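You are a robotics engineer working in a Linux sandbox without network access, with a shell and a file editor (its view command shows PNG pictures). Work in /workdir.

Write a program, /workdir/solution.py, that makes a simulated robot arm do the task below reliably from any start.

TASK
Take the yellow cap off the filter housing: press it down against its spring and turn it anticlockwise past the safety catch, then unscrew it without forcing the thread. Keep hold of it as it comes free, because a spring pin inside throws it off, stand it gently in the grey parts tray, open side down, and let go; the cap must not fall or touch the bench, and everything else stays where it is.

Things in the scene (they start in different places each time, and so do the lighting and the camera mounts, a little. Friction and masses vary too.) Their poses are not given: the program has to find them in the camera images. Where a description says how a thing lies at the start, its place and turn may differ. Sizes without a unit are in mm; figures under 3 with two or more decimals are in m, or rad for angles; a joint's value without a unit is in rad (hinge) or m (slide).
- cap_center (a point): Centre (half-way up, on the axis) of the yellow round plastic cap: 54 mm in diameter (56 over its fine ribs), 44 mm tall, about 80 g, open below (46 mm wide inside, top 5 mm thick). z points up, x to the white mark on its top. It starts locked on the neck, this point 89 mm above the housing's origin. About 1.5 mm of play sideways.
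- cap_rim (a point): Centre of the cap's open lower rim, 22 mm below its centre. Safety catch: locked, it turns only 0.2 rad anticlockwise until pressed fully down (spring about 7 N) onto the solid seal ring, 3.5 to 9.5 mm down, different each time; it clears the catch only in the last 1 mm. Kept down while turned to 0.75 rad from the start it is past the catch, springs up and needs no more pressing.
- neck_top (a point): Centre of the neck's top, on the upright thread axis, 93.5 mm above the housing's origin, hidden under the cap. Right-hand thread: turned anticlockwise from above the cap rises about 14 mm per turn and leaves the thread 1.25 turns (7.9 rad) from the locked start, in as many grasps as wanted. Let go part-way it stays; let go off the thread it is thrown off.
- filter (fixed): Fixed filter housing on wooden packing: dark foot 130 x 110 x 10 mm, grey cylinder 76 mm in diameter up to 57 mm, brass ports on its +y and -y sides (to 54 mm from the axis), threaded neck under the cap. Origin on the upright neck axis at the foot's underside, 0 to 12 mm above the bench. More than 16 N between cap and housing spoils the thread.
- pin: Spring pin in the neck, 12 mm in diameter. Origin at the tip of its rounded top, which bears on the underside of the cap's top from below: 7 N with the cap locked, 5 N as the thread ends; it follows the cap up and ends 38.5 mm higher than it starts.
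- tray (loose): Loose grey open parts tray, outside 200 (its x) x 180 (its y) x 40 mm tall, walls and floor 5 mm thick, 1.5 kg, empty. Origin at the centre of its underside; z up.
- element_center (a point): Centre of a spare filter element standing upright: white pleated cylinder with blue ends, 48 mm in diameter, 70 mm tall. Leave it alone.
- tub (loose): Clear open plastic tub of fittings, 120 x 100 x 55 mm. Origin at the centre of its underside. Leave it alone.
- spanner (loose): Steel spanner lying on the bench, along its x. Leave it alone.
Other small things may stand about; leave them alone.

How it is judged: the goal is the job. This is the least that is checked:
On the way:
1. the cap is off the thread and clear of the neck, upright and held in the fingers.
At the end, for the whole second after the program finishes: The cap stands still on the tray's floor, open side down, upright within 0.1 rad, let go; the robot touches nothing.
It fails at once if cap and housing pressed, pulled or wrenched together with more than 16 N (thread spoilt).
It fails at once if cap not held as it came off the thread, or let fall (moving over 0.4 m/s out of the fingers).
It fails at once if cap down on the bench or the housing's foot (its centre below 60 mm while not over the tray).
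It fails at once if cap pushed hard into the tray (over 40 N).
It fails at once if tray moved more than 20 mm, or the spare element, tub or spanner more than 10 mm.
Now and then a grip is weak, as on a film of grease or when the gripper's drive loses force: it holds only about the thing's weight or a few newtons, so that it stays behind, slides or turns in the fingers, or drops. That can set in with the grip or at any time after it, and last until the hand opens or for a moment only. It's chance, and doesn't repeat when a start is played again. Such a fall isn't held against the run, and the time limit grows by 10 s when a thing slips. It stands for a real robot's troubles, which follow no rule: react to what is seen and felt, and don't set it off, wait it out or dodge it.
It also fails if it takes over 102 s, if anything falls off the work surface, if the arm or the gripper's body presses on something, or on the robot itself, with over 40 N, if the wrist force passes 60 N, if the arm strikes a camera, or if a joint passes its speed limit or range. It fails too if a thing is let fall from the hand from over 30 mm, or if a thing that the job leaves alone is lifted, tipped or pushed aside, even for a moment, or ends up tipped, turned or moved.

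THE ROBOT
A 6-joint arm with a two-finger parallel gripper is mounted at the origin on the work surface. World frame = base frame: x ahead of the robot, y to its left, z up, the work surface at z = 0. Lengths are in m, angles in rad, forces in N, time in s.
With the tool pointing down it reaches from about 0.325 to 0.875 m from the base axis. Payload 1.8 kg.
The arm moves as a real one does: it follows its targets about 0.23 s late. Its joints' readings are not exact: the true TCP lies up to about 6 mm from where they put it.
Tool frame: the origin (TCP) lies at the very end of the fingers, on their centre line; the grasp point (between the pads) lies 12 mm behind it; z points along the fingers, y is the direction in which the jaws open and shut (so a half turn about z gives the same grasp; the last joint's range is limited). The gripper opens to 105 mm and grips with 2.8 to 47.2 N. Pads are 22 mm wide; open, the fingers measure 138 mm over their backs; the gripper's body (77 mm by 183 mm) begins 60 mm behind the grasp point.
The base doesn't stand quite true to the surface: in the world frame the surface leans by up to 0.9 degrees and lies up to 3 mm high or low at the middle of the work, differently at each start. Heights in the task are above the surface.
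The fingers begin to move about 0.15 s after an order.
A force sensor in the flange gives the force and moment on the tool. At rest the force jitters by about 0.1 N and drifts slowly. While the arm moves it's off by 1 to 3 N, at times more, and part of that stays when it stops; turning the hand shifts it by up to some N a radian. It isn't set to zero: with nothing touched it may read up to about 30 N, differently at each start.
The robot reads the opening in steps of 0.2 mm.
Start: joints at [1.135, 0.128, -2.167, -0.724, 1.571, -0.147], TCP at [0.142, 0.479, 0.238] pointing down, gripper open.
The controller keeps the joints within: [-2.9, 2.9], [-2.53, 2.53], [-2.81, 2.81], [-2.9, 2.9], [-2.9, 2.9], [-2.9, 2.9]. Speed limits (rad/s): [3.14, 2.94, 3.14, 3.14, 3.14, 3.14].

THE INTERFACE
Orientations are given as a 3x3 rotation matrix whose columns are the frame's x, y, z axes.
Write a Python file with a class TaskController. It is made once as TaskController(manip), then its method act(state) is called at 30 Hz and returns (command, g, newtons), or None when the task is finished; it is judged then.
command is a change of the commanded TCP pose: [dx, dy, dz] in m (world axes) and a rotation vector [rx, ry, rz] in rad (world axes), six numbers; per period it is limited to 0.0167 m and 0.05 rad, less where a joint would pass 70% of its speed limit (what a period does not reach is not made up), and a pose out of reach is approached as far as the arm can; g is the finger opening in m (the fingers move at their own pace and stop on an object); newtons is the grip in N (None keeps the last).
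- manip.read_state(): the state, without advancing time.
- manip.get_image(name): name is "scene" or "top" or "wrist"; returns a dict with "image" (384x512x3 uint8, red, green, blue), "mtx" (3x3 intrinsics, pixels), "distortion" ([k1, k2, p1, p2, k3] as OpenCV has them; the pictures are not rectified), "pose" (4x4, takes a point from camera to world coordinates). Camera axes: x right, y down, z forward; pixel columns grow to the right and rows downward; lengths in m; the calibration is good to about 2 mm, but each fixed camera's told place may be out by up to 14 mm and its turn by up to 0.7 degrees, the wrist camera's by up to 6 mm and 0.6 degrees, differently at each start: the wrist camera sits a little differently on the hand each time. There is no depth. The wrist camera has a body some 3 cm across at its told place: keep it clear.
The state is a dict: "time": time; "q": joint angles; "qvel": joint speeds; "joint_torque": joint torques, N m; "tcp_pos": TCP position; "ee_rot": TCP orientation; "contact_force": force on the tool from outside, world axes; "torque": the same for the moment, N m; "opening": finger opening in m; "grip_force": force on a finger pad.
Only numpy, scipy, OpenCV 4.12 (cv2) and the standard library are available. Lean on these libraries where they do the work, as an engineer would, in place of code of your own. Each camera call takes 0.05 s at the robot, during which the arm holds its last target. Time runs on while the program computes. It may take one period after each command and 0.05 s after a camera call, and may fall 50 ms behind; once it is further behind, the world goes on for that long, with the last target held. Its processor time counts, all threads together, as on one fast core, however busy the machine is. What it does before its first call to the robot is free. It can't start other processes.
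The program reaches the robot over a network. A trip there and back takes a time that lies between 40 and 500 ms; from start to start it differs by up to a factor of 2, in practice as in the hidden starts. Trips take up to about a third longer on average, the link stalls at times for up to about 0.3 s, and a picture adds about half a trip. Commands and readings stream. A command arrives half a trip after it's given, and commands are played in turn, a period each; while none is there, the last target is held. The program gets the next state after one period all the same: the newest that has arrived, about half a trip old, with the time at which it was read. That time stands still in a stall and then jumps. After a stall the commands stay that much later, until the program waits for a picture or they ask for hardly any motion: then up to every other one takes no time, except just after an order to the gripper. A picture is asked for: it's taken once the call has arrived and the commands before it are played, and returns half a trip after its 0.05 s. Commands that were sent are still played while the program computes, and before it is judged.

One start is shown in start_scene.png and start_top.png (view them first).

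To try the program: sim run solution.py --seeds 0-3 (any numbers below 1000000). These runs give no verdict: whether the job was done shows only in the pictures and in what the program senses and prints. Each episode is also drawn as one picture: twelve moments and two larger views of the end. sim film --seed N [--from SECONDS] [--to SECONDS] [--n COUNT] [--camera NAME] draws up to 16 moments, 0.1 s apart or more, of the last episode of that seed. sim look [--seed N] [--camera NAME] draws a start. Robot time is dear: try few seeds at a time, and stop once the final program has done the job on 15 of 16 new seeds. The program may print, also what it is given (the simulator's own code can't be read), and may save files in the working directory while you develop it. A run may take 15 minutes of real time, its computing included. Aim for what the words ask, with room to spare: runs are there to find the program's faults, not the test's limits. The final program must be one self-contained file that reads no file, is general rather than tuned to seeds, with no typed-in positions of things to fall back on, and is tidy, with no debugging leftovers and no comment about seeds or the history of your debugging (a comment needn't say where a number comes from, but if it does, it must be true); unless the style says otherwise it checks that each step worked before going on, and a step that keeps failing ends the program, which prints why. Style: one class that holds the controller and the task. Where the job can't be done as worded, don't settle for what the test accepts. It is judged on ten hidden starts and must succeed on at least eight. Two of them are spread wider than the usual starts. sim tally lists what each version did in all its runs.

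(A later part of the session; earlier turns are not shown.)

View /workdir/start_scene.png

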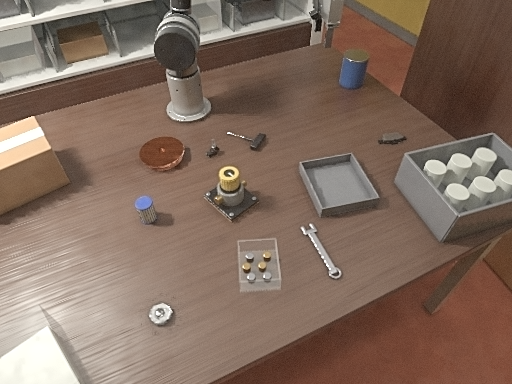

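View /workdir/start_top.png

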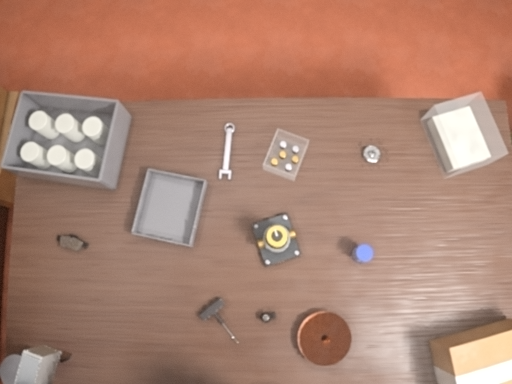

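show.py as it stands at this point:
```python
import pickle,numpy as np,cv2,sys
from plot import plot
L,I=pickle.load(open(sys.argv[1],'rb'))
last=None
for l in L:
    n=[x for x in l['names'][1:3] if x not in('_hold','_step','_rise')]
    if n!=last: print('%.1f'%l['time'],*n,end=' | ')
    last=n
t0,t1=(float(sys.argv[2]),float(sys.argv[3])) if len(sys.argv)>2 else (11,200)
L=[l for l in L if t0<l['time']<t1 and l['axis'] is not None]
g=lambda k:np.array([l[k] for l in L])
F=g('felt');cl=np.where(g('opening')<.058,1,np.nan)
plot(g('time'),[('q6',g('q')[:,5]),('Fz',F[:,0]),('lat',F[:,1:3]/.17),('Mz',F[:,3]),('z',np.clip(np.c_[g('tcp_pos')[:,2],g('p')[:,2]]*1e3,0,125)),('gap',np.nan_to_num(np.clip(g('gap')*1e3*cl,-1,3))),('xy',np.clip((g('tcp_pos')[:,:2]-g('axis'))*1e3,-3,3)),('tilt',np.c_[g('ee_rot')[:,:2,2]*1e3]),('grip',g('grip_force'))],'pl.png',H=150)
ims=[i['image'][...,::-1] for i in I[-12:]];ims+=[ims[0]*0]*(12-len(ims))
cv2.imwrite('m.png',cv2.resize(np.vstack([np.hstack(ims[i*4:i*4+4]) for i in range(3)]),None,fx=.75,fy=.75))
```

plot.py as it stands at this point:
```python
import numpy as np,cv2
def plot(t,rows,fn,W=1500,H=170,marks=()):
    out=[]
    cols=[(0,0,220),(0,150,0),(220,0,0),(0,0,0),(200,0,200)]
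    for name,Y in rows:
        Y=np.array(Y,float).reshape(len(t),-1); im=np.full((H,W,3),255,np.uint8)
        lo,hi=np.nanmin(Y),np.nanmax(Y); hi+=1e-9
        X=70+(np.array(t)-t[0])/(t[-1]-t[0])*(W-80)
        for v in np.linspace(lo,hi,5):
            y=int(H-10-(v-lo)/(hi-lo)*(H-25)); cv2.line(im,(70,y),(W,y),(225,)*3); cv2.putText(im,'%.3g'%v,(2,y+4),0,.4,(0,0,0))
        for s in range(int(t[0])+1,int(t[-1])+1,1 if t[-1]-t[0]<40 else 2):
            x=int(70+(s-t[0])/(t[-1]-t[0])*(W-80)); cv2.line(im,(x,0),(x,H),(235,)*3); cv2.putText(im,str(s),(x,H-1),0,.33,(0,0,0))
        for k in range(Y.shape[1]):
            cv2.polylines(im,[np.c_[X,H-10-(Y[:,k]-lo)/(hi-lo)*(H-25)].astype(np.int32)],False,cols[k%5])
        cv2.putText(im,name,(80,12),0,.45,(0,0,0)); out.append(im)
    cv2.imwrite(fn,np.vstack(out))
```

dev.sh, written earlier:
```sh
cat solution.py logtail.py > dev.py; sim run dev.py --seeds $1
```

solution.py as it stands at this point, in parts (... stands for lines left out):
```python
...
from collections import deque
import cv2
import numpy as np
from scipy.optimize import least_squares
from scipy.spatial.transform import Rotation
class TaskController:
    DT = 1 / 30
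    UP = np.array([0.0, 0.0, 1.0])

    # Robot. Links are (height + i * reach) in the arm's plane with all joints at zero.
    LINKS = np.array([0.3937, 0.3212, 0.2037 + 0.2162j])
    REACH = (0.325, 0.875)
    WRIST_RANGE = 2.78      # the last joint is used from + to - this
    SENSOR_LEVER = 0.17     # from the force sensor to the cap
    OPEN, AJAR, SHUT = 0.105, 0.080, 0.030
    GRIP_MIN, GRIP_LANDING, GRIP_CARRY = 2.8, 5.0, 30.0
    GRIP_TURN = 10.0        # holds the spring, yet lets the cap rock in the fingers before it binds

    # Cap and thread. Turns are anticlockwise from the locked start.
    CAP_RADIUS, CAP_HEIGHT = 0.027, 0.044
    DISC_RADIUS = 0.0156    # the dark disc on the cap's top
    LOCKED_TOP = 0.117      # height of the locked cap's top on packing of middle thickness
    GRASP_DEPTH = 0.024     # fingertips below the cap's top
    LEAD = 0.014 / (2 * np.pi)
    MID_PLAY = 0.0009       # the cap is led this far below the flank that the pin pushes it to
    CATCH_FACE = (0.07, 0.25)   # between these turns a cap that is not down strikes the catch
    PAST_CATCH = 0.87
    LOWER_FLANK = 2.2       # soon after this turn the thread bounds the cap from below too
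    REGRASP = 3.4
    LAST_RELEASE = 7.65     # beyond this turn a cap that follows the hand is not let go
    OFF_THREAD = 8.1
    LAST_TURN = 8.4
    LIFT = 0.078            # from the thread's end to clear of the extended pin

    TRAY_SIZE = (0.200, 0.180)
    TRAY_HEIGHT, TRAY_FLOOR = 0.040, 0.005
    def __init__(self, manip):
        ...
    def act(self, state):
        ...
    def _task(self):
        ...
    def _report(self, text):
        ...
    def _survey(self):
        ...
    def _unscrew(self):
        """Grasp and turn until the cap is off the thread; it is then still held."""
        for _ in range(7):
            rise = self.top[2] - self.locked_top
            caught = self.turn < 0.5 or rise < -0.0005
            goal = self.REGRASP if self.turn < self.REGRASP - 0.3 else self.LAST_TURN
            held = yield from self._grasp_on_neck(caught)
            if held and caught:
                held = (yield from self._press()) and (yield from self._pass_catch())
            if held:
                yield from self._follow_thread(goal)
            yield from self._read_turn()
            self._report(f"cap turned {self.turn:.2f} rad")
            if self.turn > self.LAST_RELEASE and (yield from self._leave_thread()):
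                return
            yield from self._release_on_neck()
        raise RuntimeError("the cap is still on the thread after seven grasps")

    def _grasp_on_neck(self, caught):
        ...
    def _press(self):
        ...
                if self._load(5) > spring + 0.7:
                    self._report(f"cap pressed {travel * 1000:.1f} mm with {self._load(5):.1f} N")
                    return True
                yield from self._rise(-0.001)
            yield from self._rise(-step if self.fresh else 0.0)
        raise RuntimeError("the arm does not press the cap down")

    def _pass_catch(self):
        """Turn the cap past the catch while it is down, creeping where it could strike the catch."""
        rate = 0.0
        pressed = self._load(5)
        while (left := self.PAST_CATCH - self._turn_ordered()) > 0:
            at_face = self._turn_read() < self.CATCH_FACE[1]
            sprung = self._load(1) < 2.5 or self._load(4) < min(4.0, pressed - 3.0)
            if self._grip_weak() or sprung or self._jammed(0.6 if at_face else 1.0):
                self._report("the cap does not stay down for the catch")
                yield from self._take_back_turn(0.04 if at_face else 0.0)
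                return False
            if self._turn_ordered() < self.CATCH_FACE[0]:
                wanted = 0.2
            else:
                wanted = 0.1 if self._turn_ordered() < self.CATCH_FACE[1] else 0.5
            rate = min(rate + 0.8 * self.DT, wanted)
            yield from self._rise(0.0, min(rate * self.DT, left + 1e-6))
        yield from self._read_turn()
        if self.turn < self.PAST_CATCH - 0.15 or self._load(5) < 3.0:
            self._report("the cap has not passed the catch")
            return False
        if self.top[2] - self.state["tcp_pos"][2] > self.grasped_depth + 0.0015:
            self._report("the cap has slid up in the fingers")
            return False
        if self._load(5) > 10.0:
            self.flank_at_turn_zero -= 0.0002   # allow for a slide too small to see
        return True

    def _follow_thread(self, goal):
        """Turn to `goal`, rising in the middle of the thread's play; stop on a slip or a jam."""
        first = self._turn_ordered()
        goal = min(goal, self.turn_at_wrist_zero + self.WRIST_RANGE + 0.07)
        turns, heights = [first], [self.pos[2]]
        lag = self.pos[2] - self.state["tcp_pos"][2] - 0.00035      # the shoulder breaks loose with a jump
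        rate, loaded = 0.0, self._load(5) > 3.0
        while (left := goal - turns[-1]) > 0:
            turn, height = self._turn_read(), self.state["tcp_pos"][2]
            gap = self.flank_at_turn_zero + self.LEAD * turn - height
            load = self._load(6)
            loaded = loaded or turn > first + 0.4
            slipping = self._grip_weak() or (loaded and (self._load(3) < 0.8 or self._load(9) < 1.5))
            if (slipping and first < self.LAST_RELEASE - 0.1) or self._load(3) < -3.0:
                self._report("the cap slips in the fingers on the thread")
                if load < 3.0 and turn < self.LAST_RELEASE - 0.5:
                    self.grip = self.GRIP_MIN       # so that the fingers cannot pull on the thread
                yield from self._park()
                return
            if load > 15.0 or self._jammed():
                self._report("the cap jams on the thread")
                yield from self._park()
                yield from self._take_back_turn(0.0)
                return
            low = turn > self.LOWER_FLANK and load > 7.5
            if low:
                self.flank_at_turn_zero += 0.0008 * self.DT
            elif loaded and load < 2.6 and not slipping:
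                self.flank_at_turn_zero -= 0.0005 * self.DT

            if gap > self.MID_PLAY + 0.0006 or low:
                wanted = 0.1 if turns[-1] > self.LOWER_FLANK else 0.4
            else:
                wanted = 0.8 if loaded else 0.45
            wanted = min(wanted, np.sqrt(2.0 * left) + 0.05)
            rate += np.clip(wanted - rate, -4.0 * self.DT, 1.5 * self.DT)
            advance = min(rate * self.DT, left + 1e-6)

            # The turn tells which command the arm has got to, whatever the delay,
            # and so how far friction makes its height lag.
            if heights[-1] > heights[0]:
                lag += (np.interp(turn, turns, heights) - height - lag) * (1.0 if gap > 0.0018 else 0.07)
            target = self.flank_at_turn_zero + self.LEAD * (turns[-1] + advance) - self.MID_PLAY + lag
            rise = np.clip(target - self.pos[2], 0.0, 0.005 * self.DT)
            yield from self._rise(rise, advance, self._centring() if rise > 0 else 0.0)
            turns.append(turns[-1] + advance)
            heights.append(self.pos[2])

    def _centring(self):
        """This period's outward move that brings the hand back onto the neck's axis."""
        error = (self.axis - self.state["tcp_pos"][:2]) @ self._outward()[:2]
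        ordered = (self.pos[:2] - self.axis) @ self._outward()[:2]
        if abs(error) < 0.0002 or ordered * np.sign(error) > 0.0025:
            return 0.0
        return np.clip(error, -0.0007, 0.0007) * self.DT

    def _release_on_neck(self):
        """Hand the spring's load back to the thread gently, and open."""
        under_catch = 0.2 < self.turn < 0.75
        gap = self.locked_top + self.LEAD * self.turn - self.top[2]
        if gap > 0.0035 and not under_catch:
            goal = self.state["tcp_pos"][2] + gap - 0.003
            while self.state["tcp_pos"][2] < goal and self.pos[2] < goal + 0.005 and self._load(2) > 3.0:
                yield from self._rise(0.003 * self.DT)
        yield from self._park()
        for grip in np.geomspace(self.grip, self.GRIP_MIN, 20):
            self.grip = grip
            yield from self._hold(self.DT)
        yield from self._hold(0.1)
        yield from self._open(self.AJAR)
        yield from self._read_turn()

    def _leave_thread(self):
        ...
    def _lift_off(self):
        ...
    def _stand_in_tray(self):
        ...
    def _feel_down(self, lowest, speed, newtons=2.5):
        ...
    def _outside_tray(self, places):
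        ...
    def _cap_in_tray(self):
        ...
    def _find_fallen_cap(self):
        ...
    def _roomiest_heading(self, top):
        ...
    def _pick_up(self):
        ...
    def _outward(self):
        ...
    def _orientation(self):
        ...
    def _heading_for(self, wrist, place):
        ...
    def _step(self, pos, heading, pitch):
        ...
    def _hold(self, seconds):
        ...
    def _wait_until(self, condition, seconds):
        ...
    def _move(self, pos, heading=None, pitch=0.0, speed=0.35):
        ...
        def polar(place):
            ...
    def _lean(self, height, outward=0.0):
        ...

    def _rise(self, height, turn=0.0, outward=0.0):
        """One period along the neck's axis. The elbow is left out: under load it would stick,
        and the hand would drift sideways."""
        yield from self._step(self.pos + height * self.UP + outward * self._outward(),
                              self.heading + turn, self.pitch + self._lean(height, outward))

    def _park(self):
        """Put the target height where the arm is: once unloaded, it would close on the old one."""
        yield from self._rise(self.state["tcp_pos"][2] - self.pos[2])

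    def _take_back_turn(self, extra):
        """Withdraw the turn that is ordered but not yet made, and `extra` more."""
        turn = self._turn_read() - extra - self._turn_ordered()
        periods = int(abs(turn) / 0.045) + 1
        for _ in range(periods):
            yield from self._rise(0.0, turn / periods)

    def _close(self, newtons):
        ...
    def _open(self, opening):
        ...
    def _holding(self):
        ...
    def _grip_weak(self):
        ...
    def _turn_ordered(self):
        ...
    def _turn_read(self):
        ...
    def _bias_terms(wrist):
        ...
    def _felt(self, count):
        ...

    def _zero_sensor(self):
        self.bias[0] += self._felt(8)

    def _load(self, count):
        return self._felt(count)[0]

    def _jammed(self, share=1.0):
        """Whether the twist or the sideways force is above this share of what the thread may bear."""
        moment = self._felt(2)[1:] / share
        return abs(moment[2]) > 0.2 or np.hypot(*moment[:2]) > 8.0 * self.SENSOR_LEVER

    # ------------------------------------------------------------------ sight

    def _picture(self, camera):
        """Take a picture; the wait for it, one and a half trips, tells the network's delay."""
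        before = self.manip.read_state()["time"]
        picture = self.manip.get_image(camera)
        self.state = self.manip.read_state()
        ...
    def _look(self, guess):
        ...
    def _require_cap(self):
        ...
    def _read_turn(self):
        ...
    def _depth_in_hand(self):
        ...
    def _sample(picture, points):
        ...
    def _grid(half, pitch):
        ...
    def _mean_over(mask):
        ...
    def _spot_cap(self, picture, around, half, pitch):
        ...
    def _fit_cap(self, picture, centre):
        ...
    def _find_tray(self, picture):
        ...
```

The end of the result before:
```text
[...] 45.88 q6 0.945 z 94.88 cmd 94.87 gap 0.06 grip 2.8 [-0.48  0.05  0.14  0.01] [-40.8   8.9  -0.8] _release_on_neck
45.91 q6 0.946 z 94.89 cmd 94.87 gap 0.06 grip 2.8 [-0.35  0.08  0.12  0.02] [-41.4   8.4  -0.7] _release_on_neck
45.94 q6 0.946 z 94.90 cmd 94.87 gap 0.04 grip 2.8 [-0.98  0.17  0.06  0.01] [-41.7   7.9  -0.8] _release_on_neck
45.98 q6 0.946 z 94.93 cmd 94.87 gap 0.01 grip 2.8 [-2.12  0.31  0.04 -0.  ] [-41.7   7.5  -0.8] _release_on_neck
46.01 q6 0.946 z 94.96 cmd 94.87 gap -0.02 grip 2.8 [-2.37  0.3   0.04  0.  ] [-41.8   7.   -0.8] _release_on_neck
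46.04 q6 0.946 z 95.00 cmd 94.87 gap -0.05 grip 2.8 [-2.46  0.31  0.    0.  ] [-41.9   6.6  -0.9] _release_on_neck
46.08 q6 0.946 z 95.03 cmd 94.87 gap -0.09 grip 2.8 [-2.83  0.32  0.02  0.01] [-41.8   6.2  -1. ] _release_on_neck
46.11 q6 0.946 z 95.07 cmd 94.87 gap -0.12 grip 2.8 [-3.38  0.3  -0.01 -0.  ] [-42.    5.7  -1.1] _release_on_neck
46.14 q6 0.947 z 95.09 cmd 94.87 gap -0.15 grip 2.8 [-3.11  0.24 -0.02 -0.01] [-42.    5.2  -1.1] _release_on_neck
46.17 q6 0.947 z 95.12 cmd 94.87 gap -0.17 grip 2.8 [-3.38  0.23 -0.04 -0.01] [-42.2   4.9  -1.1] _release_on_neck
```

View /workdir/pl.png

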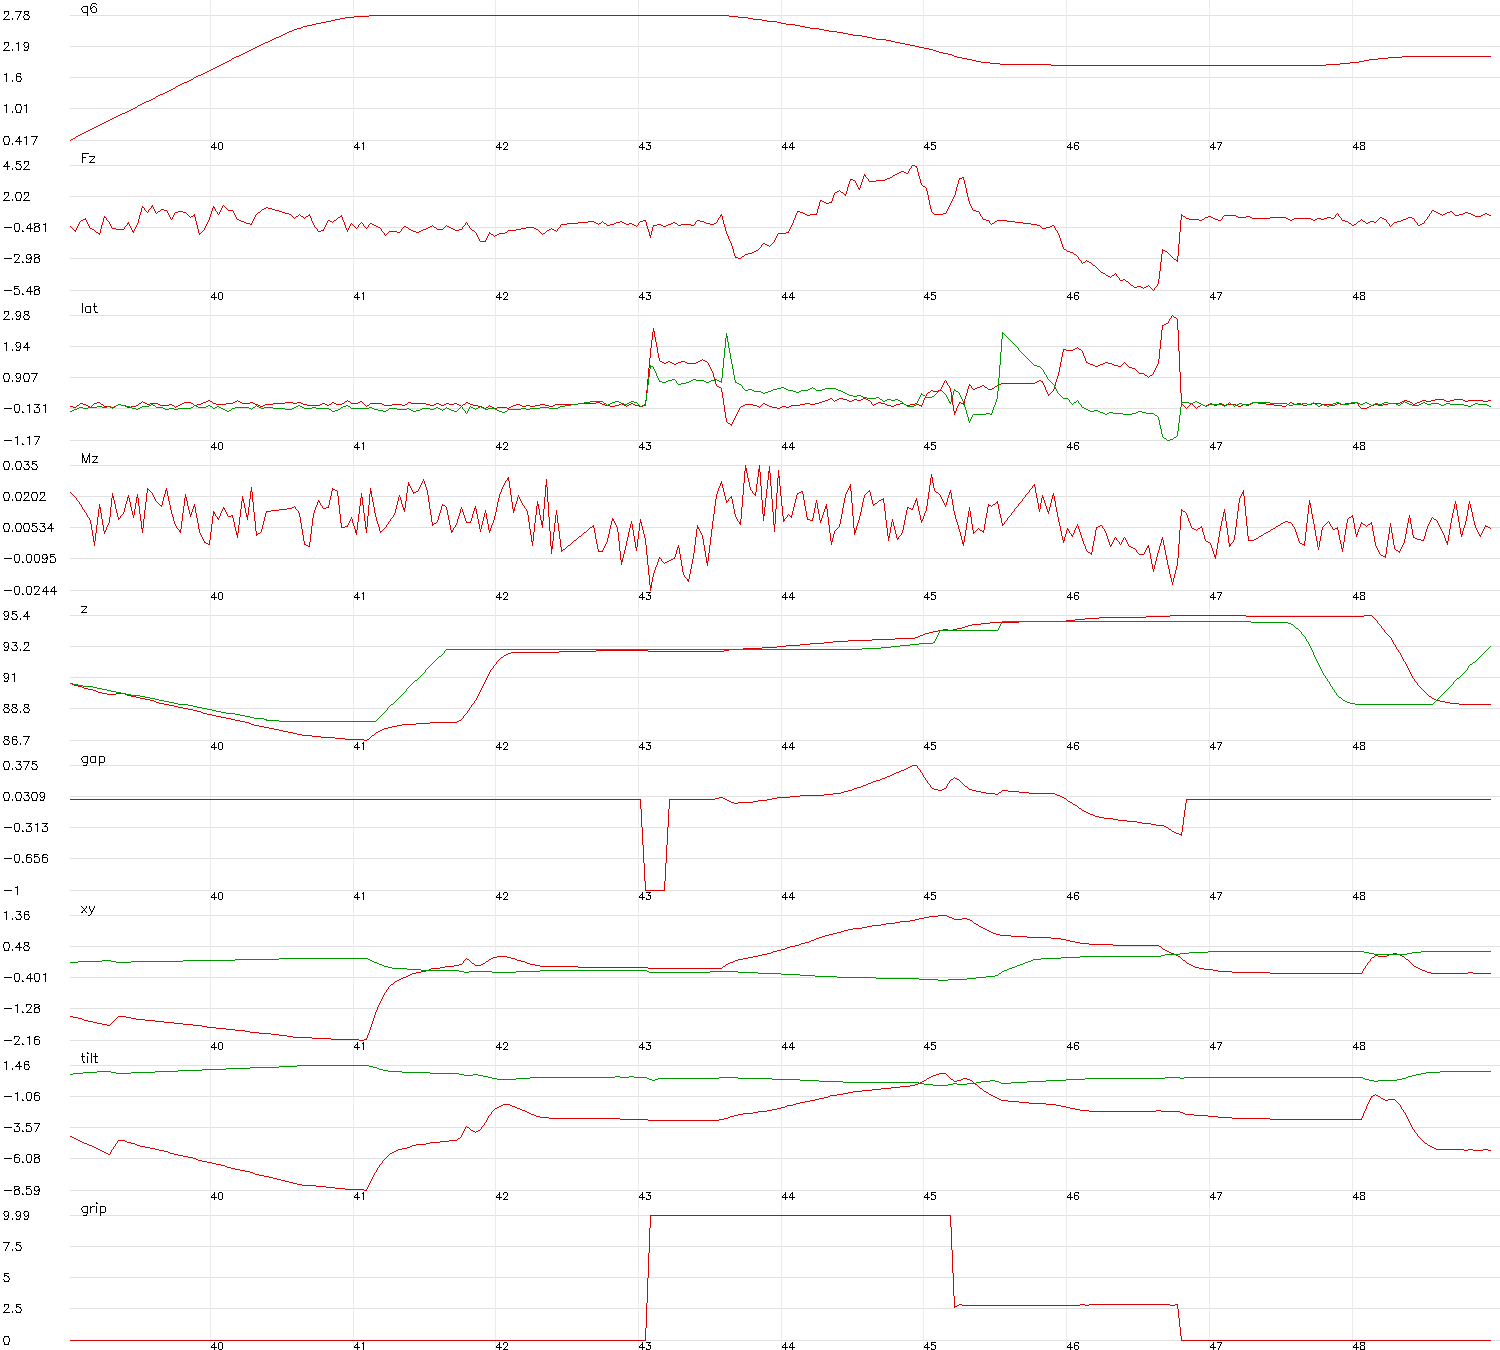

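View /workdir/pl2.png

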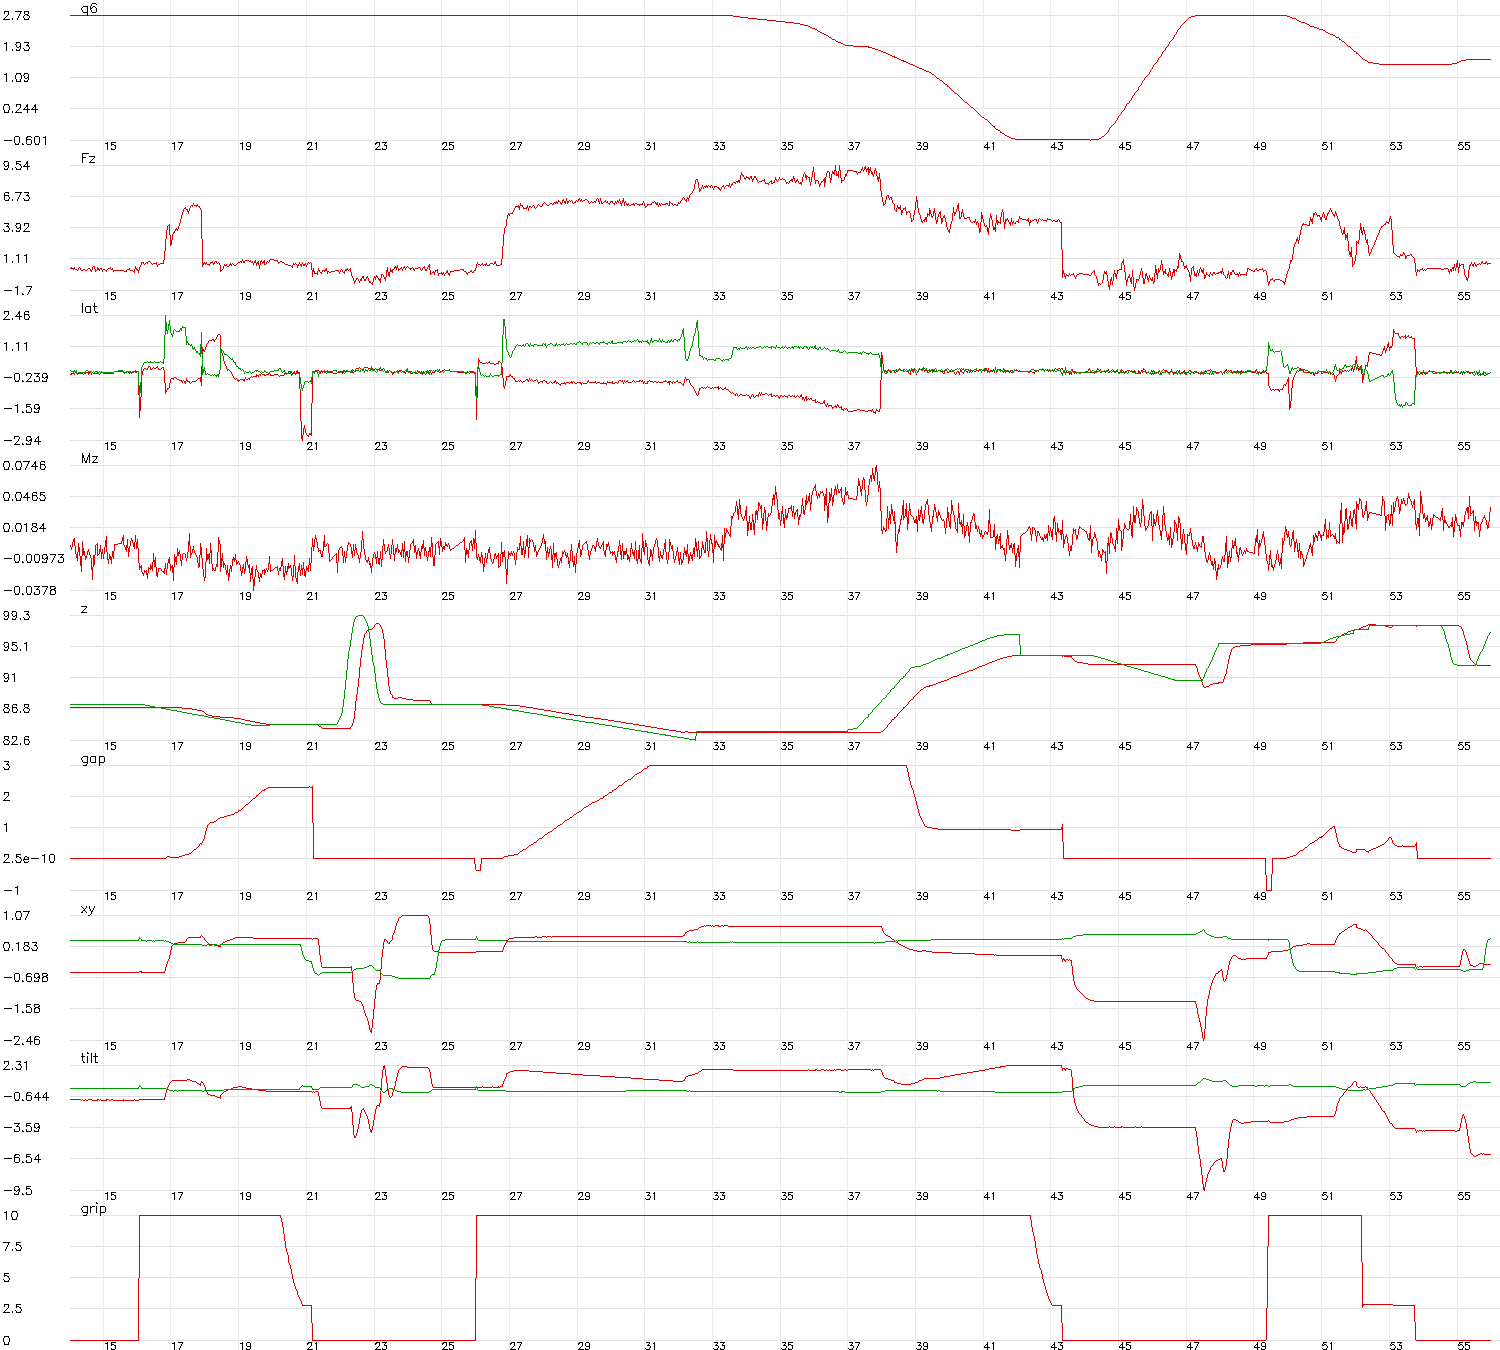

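```bash
cd /workdir; python3 show.py data/r_56758.pkl 29 61 >/dev/null; python3 - <<'E'
import pickle,numpy as np,glob
from plot import plot
L,I=pickle.load(open('data/r_56758.pkl','rb'))
k=min(range(len(L)),key=lambda i:L[i]['felt'][0] if L[i]['axis'] is not None else 0)
for l in L[k-25:k+10]: print('%.2f q6 %.3f z %.2f cmd %.2f gap %.2f grip %.1f'%(l['time'],2.78-l['q'][5],l['tcp_pos'][2]*1e3,l['p'][2]*1e3,l['gap']*1e3,l['grip_force']),l['felt'].round(2),l['joint_torque'][1:4].round(1),l['names'][2:3])
rows=[]
for f in sorted(glob.glob('data/r_*')):
    L,I=pickle.load(open(f,'rb'))
    i=next(i for i,l in enumerate(L) if '_follow_thread' in l['names'] and l['time']>38 and '_grasp_on_neck' in L[i-1]['names'])
    W=L[i-60:i+150]; rows.append((f,np.array([[l['felt'][0]/5,np.clip(l['gap']*1e3,-.3,2) if j>60 else 0,np.clip((l['tcp_pos']-np.r_[l['axis'],0])[0]*1e3,-1,2),(l['joint_torque'][2]-15)/5,l['joint_torque'][3]/2] for j,l in enumerate(W)])))
plot(np.arange(210)/30,rows,'pl2.png',H=160,W=1000)
E
```

View /workdir/pl.png

View /workdir/pl2.png

```text
34.98 q6 3.025 z 90.66 cmd 94.31 gap 0.94 grip 10.0 [ 4.36 -0.03 -0.04  0.01] [-37.7   0.6   0.3] ['_follow_thread']
35.01 q6 3.051 z 90.72 cmd 94.35 gap 0.94 grip 10.0 [ 3.65 -0.02 -0.03  0.02] [-37.7   0.6   0.3] ['_follow_thread']
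35.04 q6 3.077 z 90.77 cmd 94.39 gap 0.94 grip 10.0 [ 3.59 -0.02 -0.03  0.03] [-37.7   0.5   0.3] ['_follow_thread']
35.08 q6 3.103 z 90.83 cmd 94.42 gap 0.93 grip 10.0 [ 3.57 -0.02 -0.03  0.01] [-37.7   0.5   0.3] ['_follow_thread']
35.11 q6 3.128 z 90.89 cmd 94.45 gap 0.93 grip 10.0 [ 3.28 -0.05 -0.03  0.03] [-37.7   0.5   0.3] ['_follow_thread']
35.14 q6 3.152 z 90.95 cmd 94.48 gap 0.93 grip 10.0 [ 4.38 -0.05 -0.02 -0.  ] [-37.7   0.6   0.4] ['_follow_thread']
35.17 q6 3.175 z 91.00 cmd 94.50 gap 0.93 grip 10.0 [ 4.58 -0.03 -0.04  0.01] [-37.7   0.5   0.3] ['_follow_thread']
35.21 q6 3.197 z 91.05 cmd 94.52 gap 0.93 grip 10.0 [ 4.75 -0.02 -0.02  0.01] [-37.6   0.5   0.3] ['_follow_thread']
35.24 q6 3.219 z 91.10 cmd 94.54 gap 0.93 grip 10.0 [ 4.36 -0.01 -0.02  0.03] [-37.6   0.6   0.3] ['_follow_thread']
35.27 q6 3.239 z 91.15 cmd 94.55 gap 0.93 grip 10.0 [ 3.66 -0.03 -0.03  0.02] [-37.6   0.6   0.3] ['_follow_thread']
35.31 q6 3.258 z 91.19 cmd 94.56 gap 0.92 grip 10.0 [ 3.5  -0.03 -0.02  0.01] [-37.6   0.5   0.3] ['_follow_thread']
35.34 q6 3.276 z 91.23 cmd 94.56 gap 0.92 grip 10.0 [ 4.46 -0.02 -0.02  0.02] [-37.6   0.7   0.3] ['_read_turn']
35.38 q6 3.293 z 91.27 cmd 94.56 gap 0.92 grip 10.0 [ 4.93 -0.03 -0.02 -0.  ] [-37.7   0.6   0.3] ['_read_turn']
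35.41 q6 3.308 z 91.31 cmd 94.56 gap 0.92 grip 10.0 [ 4.25 -0.05 -0.01  0.01] [-37.7   0.6   0.3] ['_read_turn']
35.44 q6 3.323 z 91.34 cmd 94.56 gap 0.92 grip 10.0 [ 4.57 -0.03 -0.03  0.02] [-37.6   0.6   0.3] ['_read_turn']
35.48 q6 3.336 z 91.37 cmd 94.56 gap 0.92 grip 10.0 [ 3.69 -0.03 -0.03  0.01] [-37.6   0.6   0.3] ['_read_turn']
35.51 q6 3.347 z 91.40 cmd 94.56 gap 0.91 grip 10.0 [ 3.87 -0.02 -0.02  0.01] [-37.6   0.6   0.3] ['_read_turn']
35.54 q6 3.357 z 91.41 cmd 94.56 gap 0.92 grip 10.0 [ 3.4  -0.07 -0.01  0.02] [-38.8   0.6   0.5] ['_read_turn']
35.58 q6 3.365 z 91.42 cmd 94.56 gap 0.93 grip 10.0 [ 3.93 -0.12  0.06  0.01] [-38.8   0.7   0.4] ['_read_turn']
35.61 q6 3.372 z 91.45 cmd 94.56 gap 0.92 grip 10.0 [ 4.17 -0.14  0.12  0.01] [-40.5   0.8   0.6] ['_read_turn']
35.64 q6 3.378 z 91.51 cmd 94.56 gap 0.87 grip 10.0 [ 4.06 -0.15  0.13  0.01] [-40.7   0.9   0.6] ['_read_turn']
35.67 q6 3.382 z 91.68 cmd 94.56 gap 0.71 grip 10.0 [ 4.02 -0.15  0.15  0.01] [-40.    1.1   0.5] ['_read_turn']
35.71 q6 3.386 z 91.98 cmd 94.56 gap 0.42 grip 10.0 [ 4.26 -0.09  0.11  0.  ] [-39.    1.1   0.4] ['_read_turn']
35.74 q6 3.389 z 92.33 cmd 92.74 gap 0.09 grip 10.0 [ 4.1  -0.05  0.06  0.02] [-38.    1.3   0.3] ['_release_on_neck']
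35.98 q6 3.398 z 92.76 cmd 92.74 gap -0.33 grip 10.0 [-10.46  -0.7    0.92   0.02] [-44.    2.2  -1.2] ['_release_on_neck']
36.01 q6 3.398 z 92.78 cmd 92.74 gap -0.35 grip 10.0 [-10.98  -0.75   0.98   0.04] [-44.3   2.2  -1.2] ['_release_on_neck']
36.03 q6 3.398 z 92.78 cmd 92.74 gap -0.35 grip 10.0 [-10.89  -0.77   0.99   0.04] [-44.4   2.2  -1.3] ['_release_on_neck']
36.08 q6 3.399 z 92.78 cmd 92.74 gap -0.36 grip 10.0 [-10.77  -0.76   0.99   0.03] [-44.1   2.2  -1.3] ['_release_on_neck']
36.11 q6 3.399 z 92.78 cmd 92.74 gap -0.35 grip 9.3 [-10.71  -0.75   0.96   0.05] [-40.9   2.2  -1.5] ['_release_on_neck']
36.14 q6 3.399 z 92.78 cmd 92.74 gap -0.36 grip 8.7 [-10.39  -0.73   0.95   0.04] [-38.2   2.2  -1.8] ['_release_on_neck']
36.17 q6 3.399 z 92.78 cmd 92.74 gap -0.35 grip 8.2 [-10.53  -0.72   0.93   0.03] [-35.9   2.2  -2. ] ['_release_on_neck']
36.21 q6 3.399 z 92.78 cmd 92.74 gap -0.36 grip 7.6 [-10.1   -0.66   0.83   0.03] [-34.3   2.2  -2.4] ['_release_on_neck']
36.24 q6 3.399 z 92.78 cmd 92.74 gap -0.36 grip 7.1 [-9.78 -0.66  0.85  0.03] [-32.9   2.2  -2.6] ['_release_on_neck']
36.27 q6 3.399 z 92.79 cmd 92.74 gap -0.36 grip 6.7 [-9.35 -0.59  0.77  0.02] [-31.9   2.2  -2.7] ['_release_on_neck']
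36.31 q6 3.399 z 92.79 cmd 92.74 gap -0.36 grip 6.2 [-8.91 -0.56  0.72  0.02] [-31.1   2.2  -2.9] ['_release_on_neck']
```

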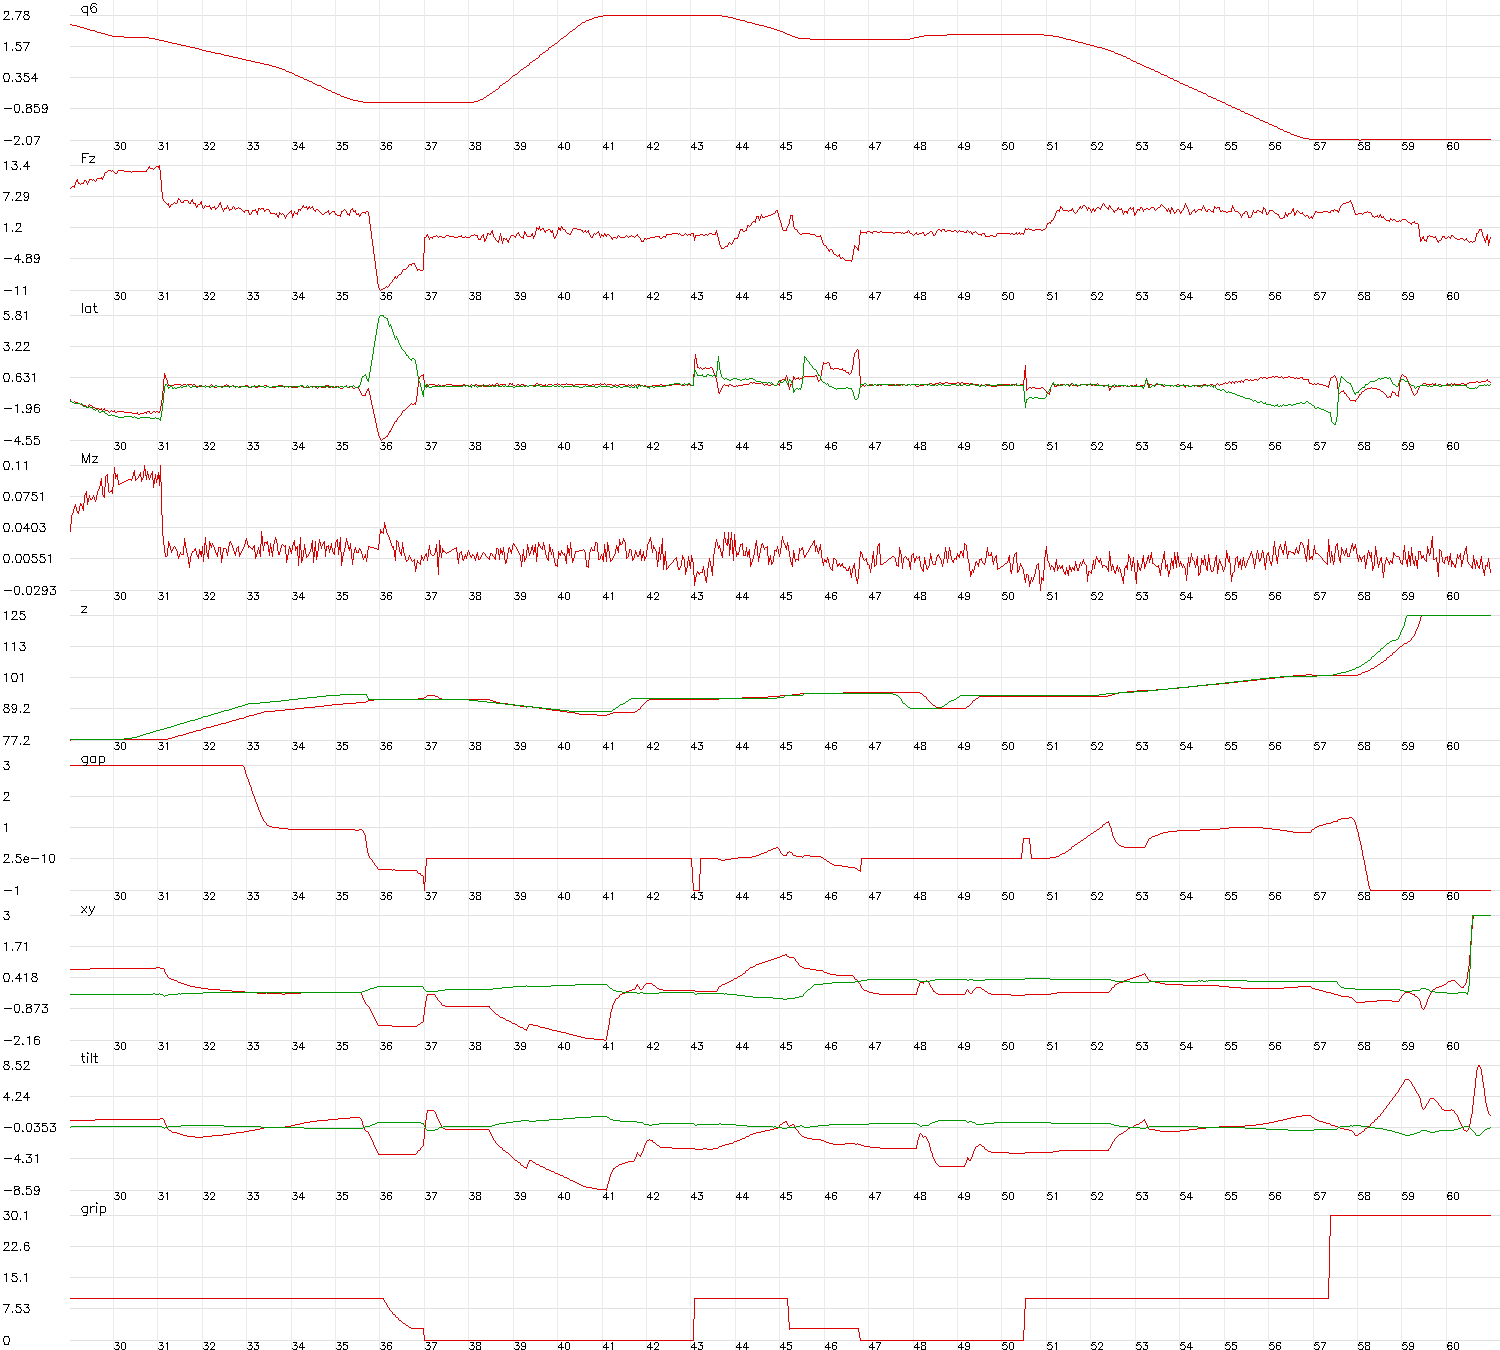

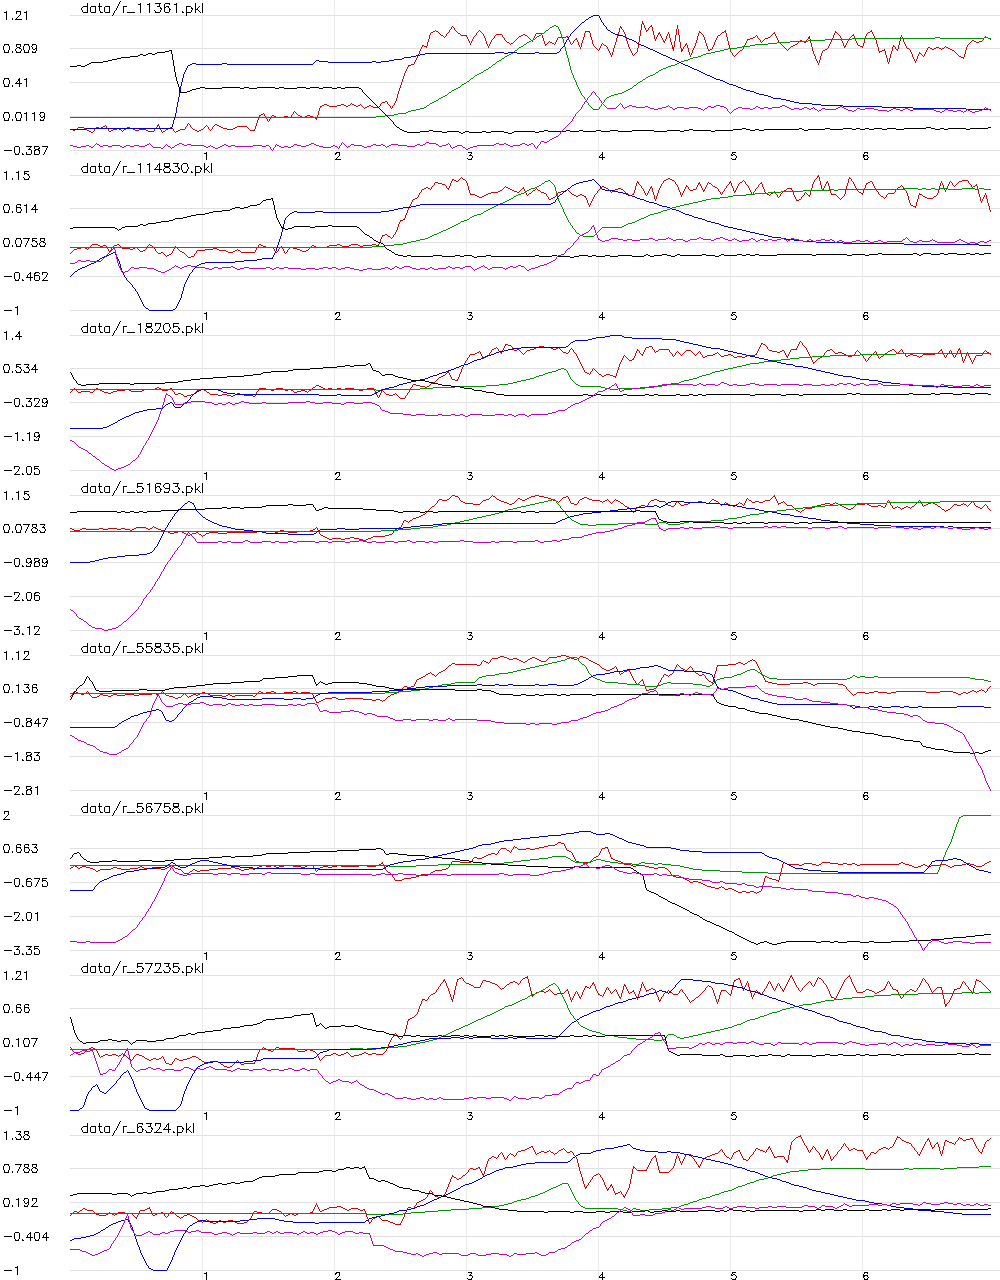

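```bash
cd /workdir; python3 - <<'E'
import pickle,numpy as np,glob
R=[]
for f in glob.glob('data/r_*')+glob.glob('old/r_*'):
    L,I=pickle.load(open(f,'rb'))
    for a,b in zip(L[:-4],L[4:]):
        if '_unscrew' in a['names'] and a['opening']<.056 and b['opening']<.056 and .1<b['time']-a['time']<.16:
            R.append([abs(b['q'][5]-a['q'][5])/(b['time']-a['time']),(a['felt'][0]+b['felt'][0])/2,abs(b['joint_torque'][0]-a['joint_torque'][0])>.2])
R=np.array(R);sb=[0,.02,.15,.25,.3,.35,.42,.5,1];fb=[-20,-3,1.5,3,4,4.5,5,5.5,6,7,20]
print('      ',fb)
for i in range(len(sb)-1):
    print('%.2f'%sb[i],*['%4.2f(%4d)'%(R[m,2].mean() if m.any() else 0,m.sum()) for j in range(len(fb)-1) for m in [(R[:,0]>=sb[i])&(R[:,0]<sb[i+1])&(R[:,1]>=fb[j])&(R[:,1]<fb[j+1])]])
E
```

```text
       [-20, -3, 1.5, 3, 4, 4.5, 5, 5.5, 6, 7, 20]
0.00 0.78(  46) 0.52(1079) 0.53( 144) 0.25( 110) 0.23( 166) 0.19( 236) 0.05( 334) 0.00(1750) 0.00(3920) 0.00(1162)
0.02 0.00(   0) 0.66( 102) 0.90(  10) 0.24(  41) 0.17(  18) 0.08(  12) 0.00(   8) 0.00(   4) 0.00(  19) 0.00( 727)
0.15 0.00(   0) 0.75(  67) 0.81(  16) 0.50(  34) 0.16(  25) 0.20(  15) 0.14(   7) 0.00(   9) 0.00(  29) 0.00( 211)
0.25 0.00(   0) 0.58(  31) 0.59(  17) 0.47(  17) 0.21(  14) 0.50(  10) 0.60(   5) 0.00(   4) 0.00(   8) 0.00(  96)
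0.30 0.00(   0) 0.43(  30) 0.27(  22) 0.36(  25) 0.08(  13) 0.20(  10) 0.50(   6) 0.00(   6) 0.00(   4) 0.00( 109)
0.35 0.00(   0) 0.05(  55) 0.07(  27) 0.00(  76) 0.00( 120) 0.00( 256) 0.00( 305) 0.00( 268) 0.00( 243) 0.00( 212)
0.42 0.00(   0) 0.00(  87) 0.00(  47) 0.00(  93) 0.00( 116) 0.00( 238) 0.00( 230) 0.00(  79) 0.00(  22) 0.00( 588)
0.50 0.00(   0) 0.00(  29) 0.00(  81) 0.00( 925) 0.00(1125) 0.00(1087) 0.00( 647) 0.00( 327) 0.00( 146) 0.00(  62)
```

```bash
cd /workdir; python3 - <<'E'
s=open('solution.py').read()
def rep(a,b):
    global s
    assert s.count(a)==1,a
    s=s.replace(a,b)
def between(a,b,new):
    global s
    i=s.index(a);j=s.index(b,i); s=s[:i]+new+s[j:]
rep("    LOWER_FLANK = 2.2 ","    LOWER_FLANK = 2.3 ")
rep("    SENSOR_LEVER =","    STEADY_RATE = 0.44      # while the hand turns this fast the servos do not wind up against friction\n    SENSOR_LEVER =")
between("    def _follow_thread","    def _centring",'''    def _follow_thread(self, goal):
        """Turn to `goal`, rising in the middle of the thread's play; stop on a slip or a jam.

        Friction makes the arm's height lag its target, so the target leads by that much.
        The turn tells which command the arm has got to, whatever the delay, and so gives the lag.
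        """
        first = self._turn_ordered()
        goal = min(goal, self.turn_at_wrist_zero + self.WRIST_RANGE + 0.07)
        turns, heights = [first], [self.pos[2]]
        rate, lag, loaded = 0.0, 0.0, self._load(5) > 3.0
        while (left := goal - turns[-1]) > 0:
            turn, height = self._turn_read(), self.state["tcp_pos"][2]
            gap = self.flank_at_turn_zero + self.LEAD * turn - height
            load = self._load(6)
            loaded = loaded or turn > first + 0.4
            should_load = loaded and gap > 0.6 * self.MID_PLAY
            slipping = self._grip_weak() or (should_load and (self._load(3) < 0.8 or self._load(9) < 1.5))
            if (slipping and first < self.LAST_RELEASE - 0.1) or self._load(3) < -4.0:
                self._report("the cap slips in the fingers on the thread")
                if load < 3.0 and turn < self.LAST_RELEASE - 0.5:
                    self.grip = self.GRIP_MIN       # so that the fingers cannot pull on the thread
                break
            if load > 15.0 or self._jammed() or (gap > 0.003 and turns[-1] > self.LOWER_FLANK):
                self._report("the cap jams on the thread")
                yield from self._park()
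                yield from self._take_back_turn(0.0)
                return
            low = turn > self.LOWER_FLANK and load > 7.5
            if low:
                self.flank_at_turn_zero += 0.0008 * self.DT
            elif should_load and load < 2.6 and not slipping:
                self.flank_at_turn_zero -= 0.0005 * self.DT

            if gap > self.MID_PLAY + 0.0008 or low:
                wanted = 0.15 if turn > self.LOWER_FLANK and lag < 0.001 else self.STEADY_RATE
            else:
                wanted = 0.8 if loaded and left > 0.2 else self.STEADY_RATE
            rate += np.clip(wanted - rate, -4.0 * self.DT, 1.5 * self.DT)
            advance = min(rate * self.DT, left + 1e-6)

            if heights[-1] > heights[0]:
                lag += (np.interp(turn, turns, heights) - height - lag) * (1.0 if gap > 0.0018 else 0.07)
            else:
                lag = self.pos[2] - height - 0.0006     # start late: the shoulder breaks loose with a jump
            target = self.flank_at_turn_zero + self.LEAD * (turns[-1] + advance) - self.MID_PLAY + lag
            rise = np.clip(target - self.pos[2], 0.0, 0.006 * self.DT)
            yield from self._rise(rise, advance, self._centring() if rise > 0 else 0.0)
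            turns.append(turns[-1] + advance)
            heights.append(self.pos[2])
        yield from self._park()

''')
between("    def _park","    def _take_back_turn",'''    def _park(self):
        """Put the target where the arm is: at rest the servos would close on the old one."""
        outward, error = self._outward(), self.state["tcp_pos"] - self.pos
        pos = self.pos + (error @ outward) * outward + error[2] * self.UP
        yield from self._step(pos, self.heading, -np.asarray(self.state["ee_rot"])[:, 2] @ outward)

''')
rep("self._jammed(0.6 if at_face else 1.0)","self._jammed(0.12 if at_face else 0.2)")
between("    def _jammed","    # ------------------------------------------------------------------ sight",'''    def _jammed(self, twist=0.2):
        moment = self._felt(2)[1:]
        return abs(moment[2]) > twist or np.hypot(*moment[:2]) > 8.0 * self.SENSOR_LEVER

''')
rep('''        for grip in np.geomspace(self.grip, self.GRIP_MIN, 20):
            self.grip = grip
''','''        while self.grip > self.GRIP_MIN:
            self.grip = max(0.92 * self.grip, self.GRIP_MIN)
''')
open('solution.py','w').write(s)
E
cat > ov.py <<'E'
import pickle,numpy as np,glob
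from plot import plot
rows=[]
for f in sorted(glob.glob('data/r_*')):
    L,I=pickle.load(open(f,'rb'))
    i=next(i for i,l in enumerate(L) if '_pass_catch' in l['names'])
    W=(L[i-30:]+[L[-1]]*1000)[:1150]
    on=lambda l:l['opening']<.058 and '_unscrew' in l['names']
    rows.append((f,np.array([[l['felt'][0],np.clip(np.nan_to_num(l['gap'])*5e3,-2,12)*on(l),np.hypot(*l['felt'][1:3])/.17] for l in W])))
plot(np.arange(1150)/30,rows,'pl2.png',H=160,W=1500)
E
mv data/r_* old/; sh dev.sh 203-204;  sh dev.sh 207; sh dev.sh 200; python3 ov.py
```

View /workdir/pl2.png

```text
seed 203: ran (76.35 s, 0.47 s of it while the program computed)
  peaks (forces smoothed over 0.04 s; joint_speed as a share of its limit): {'wrist_N': 9.19, 'joint_speed': 0.44}
  printed:
     17.8 s: the cap slips in the fingers when pressed
     18.4 s: cap turned -0.01 rad
     35.9 s: cap pressed 7.7 mm with 8.2 N
     45.5 s: cap turned 3.40 rad
     60.4 s: cap turned 8.40 rad
     74.9 s: the cap stands in the tray
    data/r_56758.pkl trip 0.09
    neck: Fz -1.9..9.5 lateral 2.8 Mz 0.05
seed 204: ran (68.68 s, 0.38 s of it while the program computed)
  peaks (forces smoothed over 0.04 s; joint_speed as a share of its limit): {'wrist_N': 11.81, 'joint_speed': 0.46}
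  printed:
     28.6 s: cap pressed 9.4 mm with 10.9 N
     38.3 s: cap turned 3.38 rad
     53.6 s: cap turned 8.41 rad
     67.2 s: the cap stands in the tray
    data/r_18205.pkl trip 0.11
    neck: Fz -2.6..11.1 lateral 4.7 Mz 0.07
seed 203 drawn, picture: /workdir/pics/film_37_203.png
seed 204 drawn, picture: /workdir/pics/film_37_204.png
2 run
seed 207: ran (68.38 s, 0.47 s of it while the program computed)
  peaks (forces smoothed over 0.04 s; joint_speed as a share of its limit): {'wrist_N': 11.86, 'joint_speed': 0.43}
  printed:
     28.4 s: cap pressed 7.6 mm with 9.0 N
     37.9 s: cap turned 3.40 rad
     53.2 s: cap turned 8.39 rad
     66.9 s: the cap stands in the tray
    data/r_6324.pkl trip 0.13
    neck: Fz -1.5..12.0 lateral 3.2 Mz 0.07
seed 207 drawn, picture: /workdir/pics/film_38_207.png
1 run
seed 200: ran (62.25 s, 0.42 s of it while the program computed)
  peaks (forces smoothed over 0.04 s; joint_speed as a share of its limit): {'wrist_N': 11.07, 'joint_speed': 0.45}
  printed:
     23.2 s: cap pressed 3.9 mm with 10.4 N
     32.3 s: cap turned 3.42 rad
     47.1 s: cap turned 8.39 rad
     60.8 s: the cap stands in the tray
    data/r_55835.pkl trip 0.09
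    neck: Fz -2.3..11.4 lateral 4.9 Mz 0.09
seed 200 drawn, picture: /workdir/pics/film_39_200.png
1 run
```

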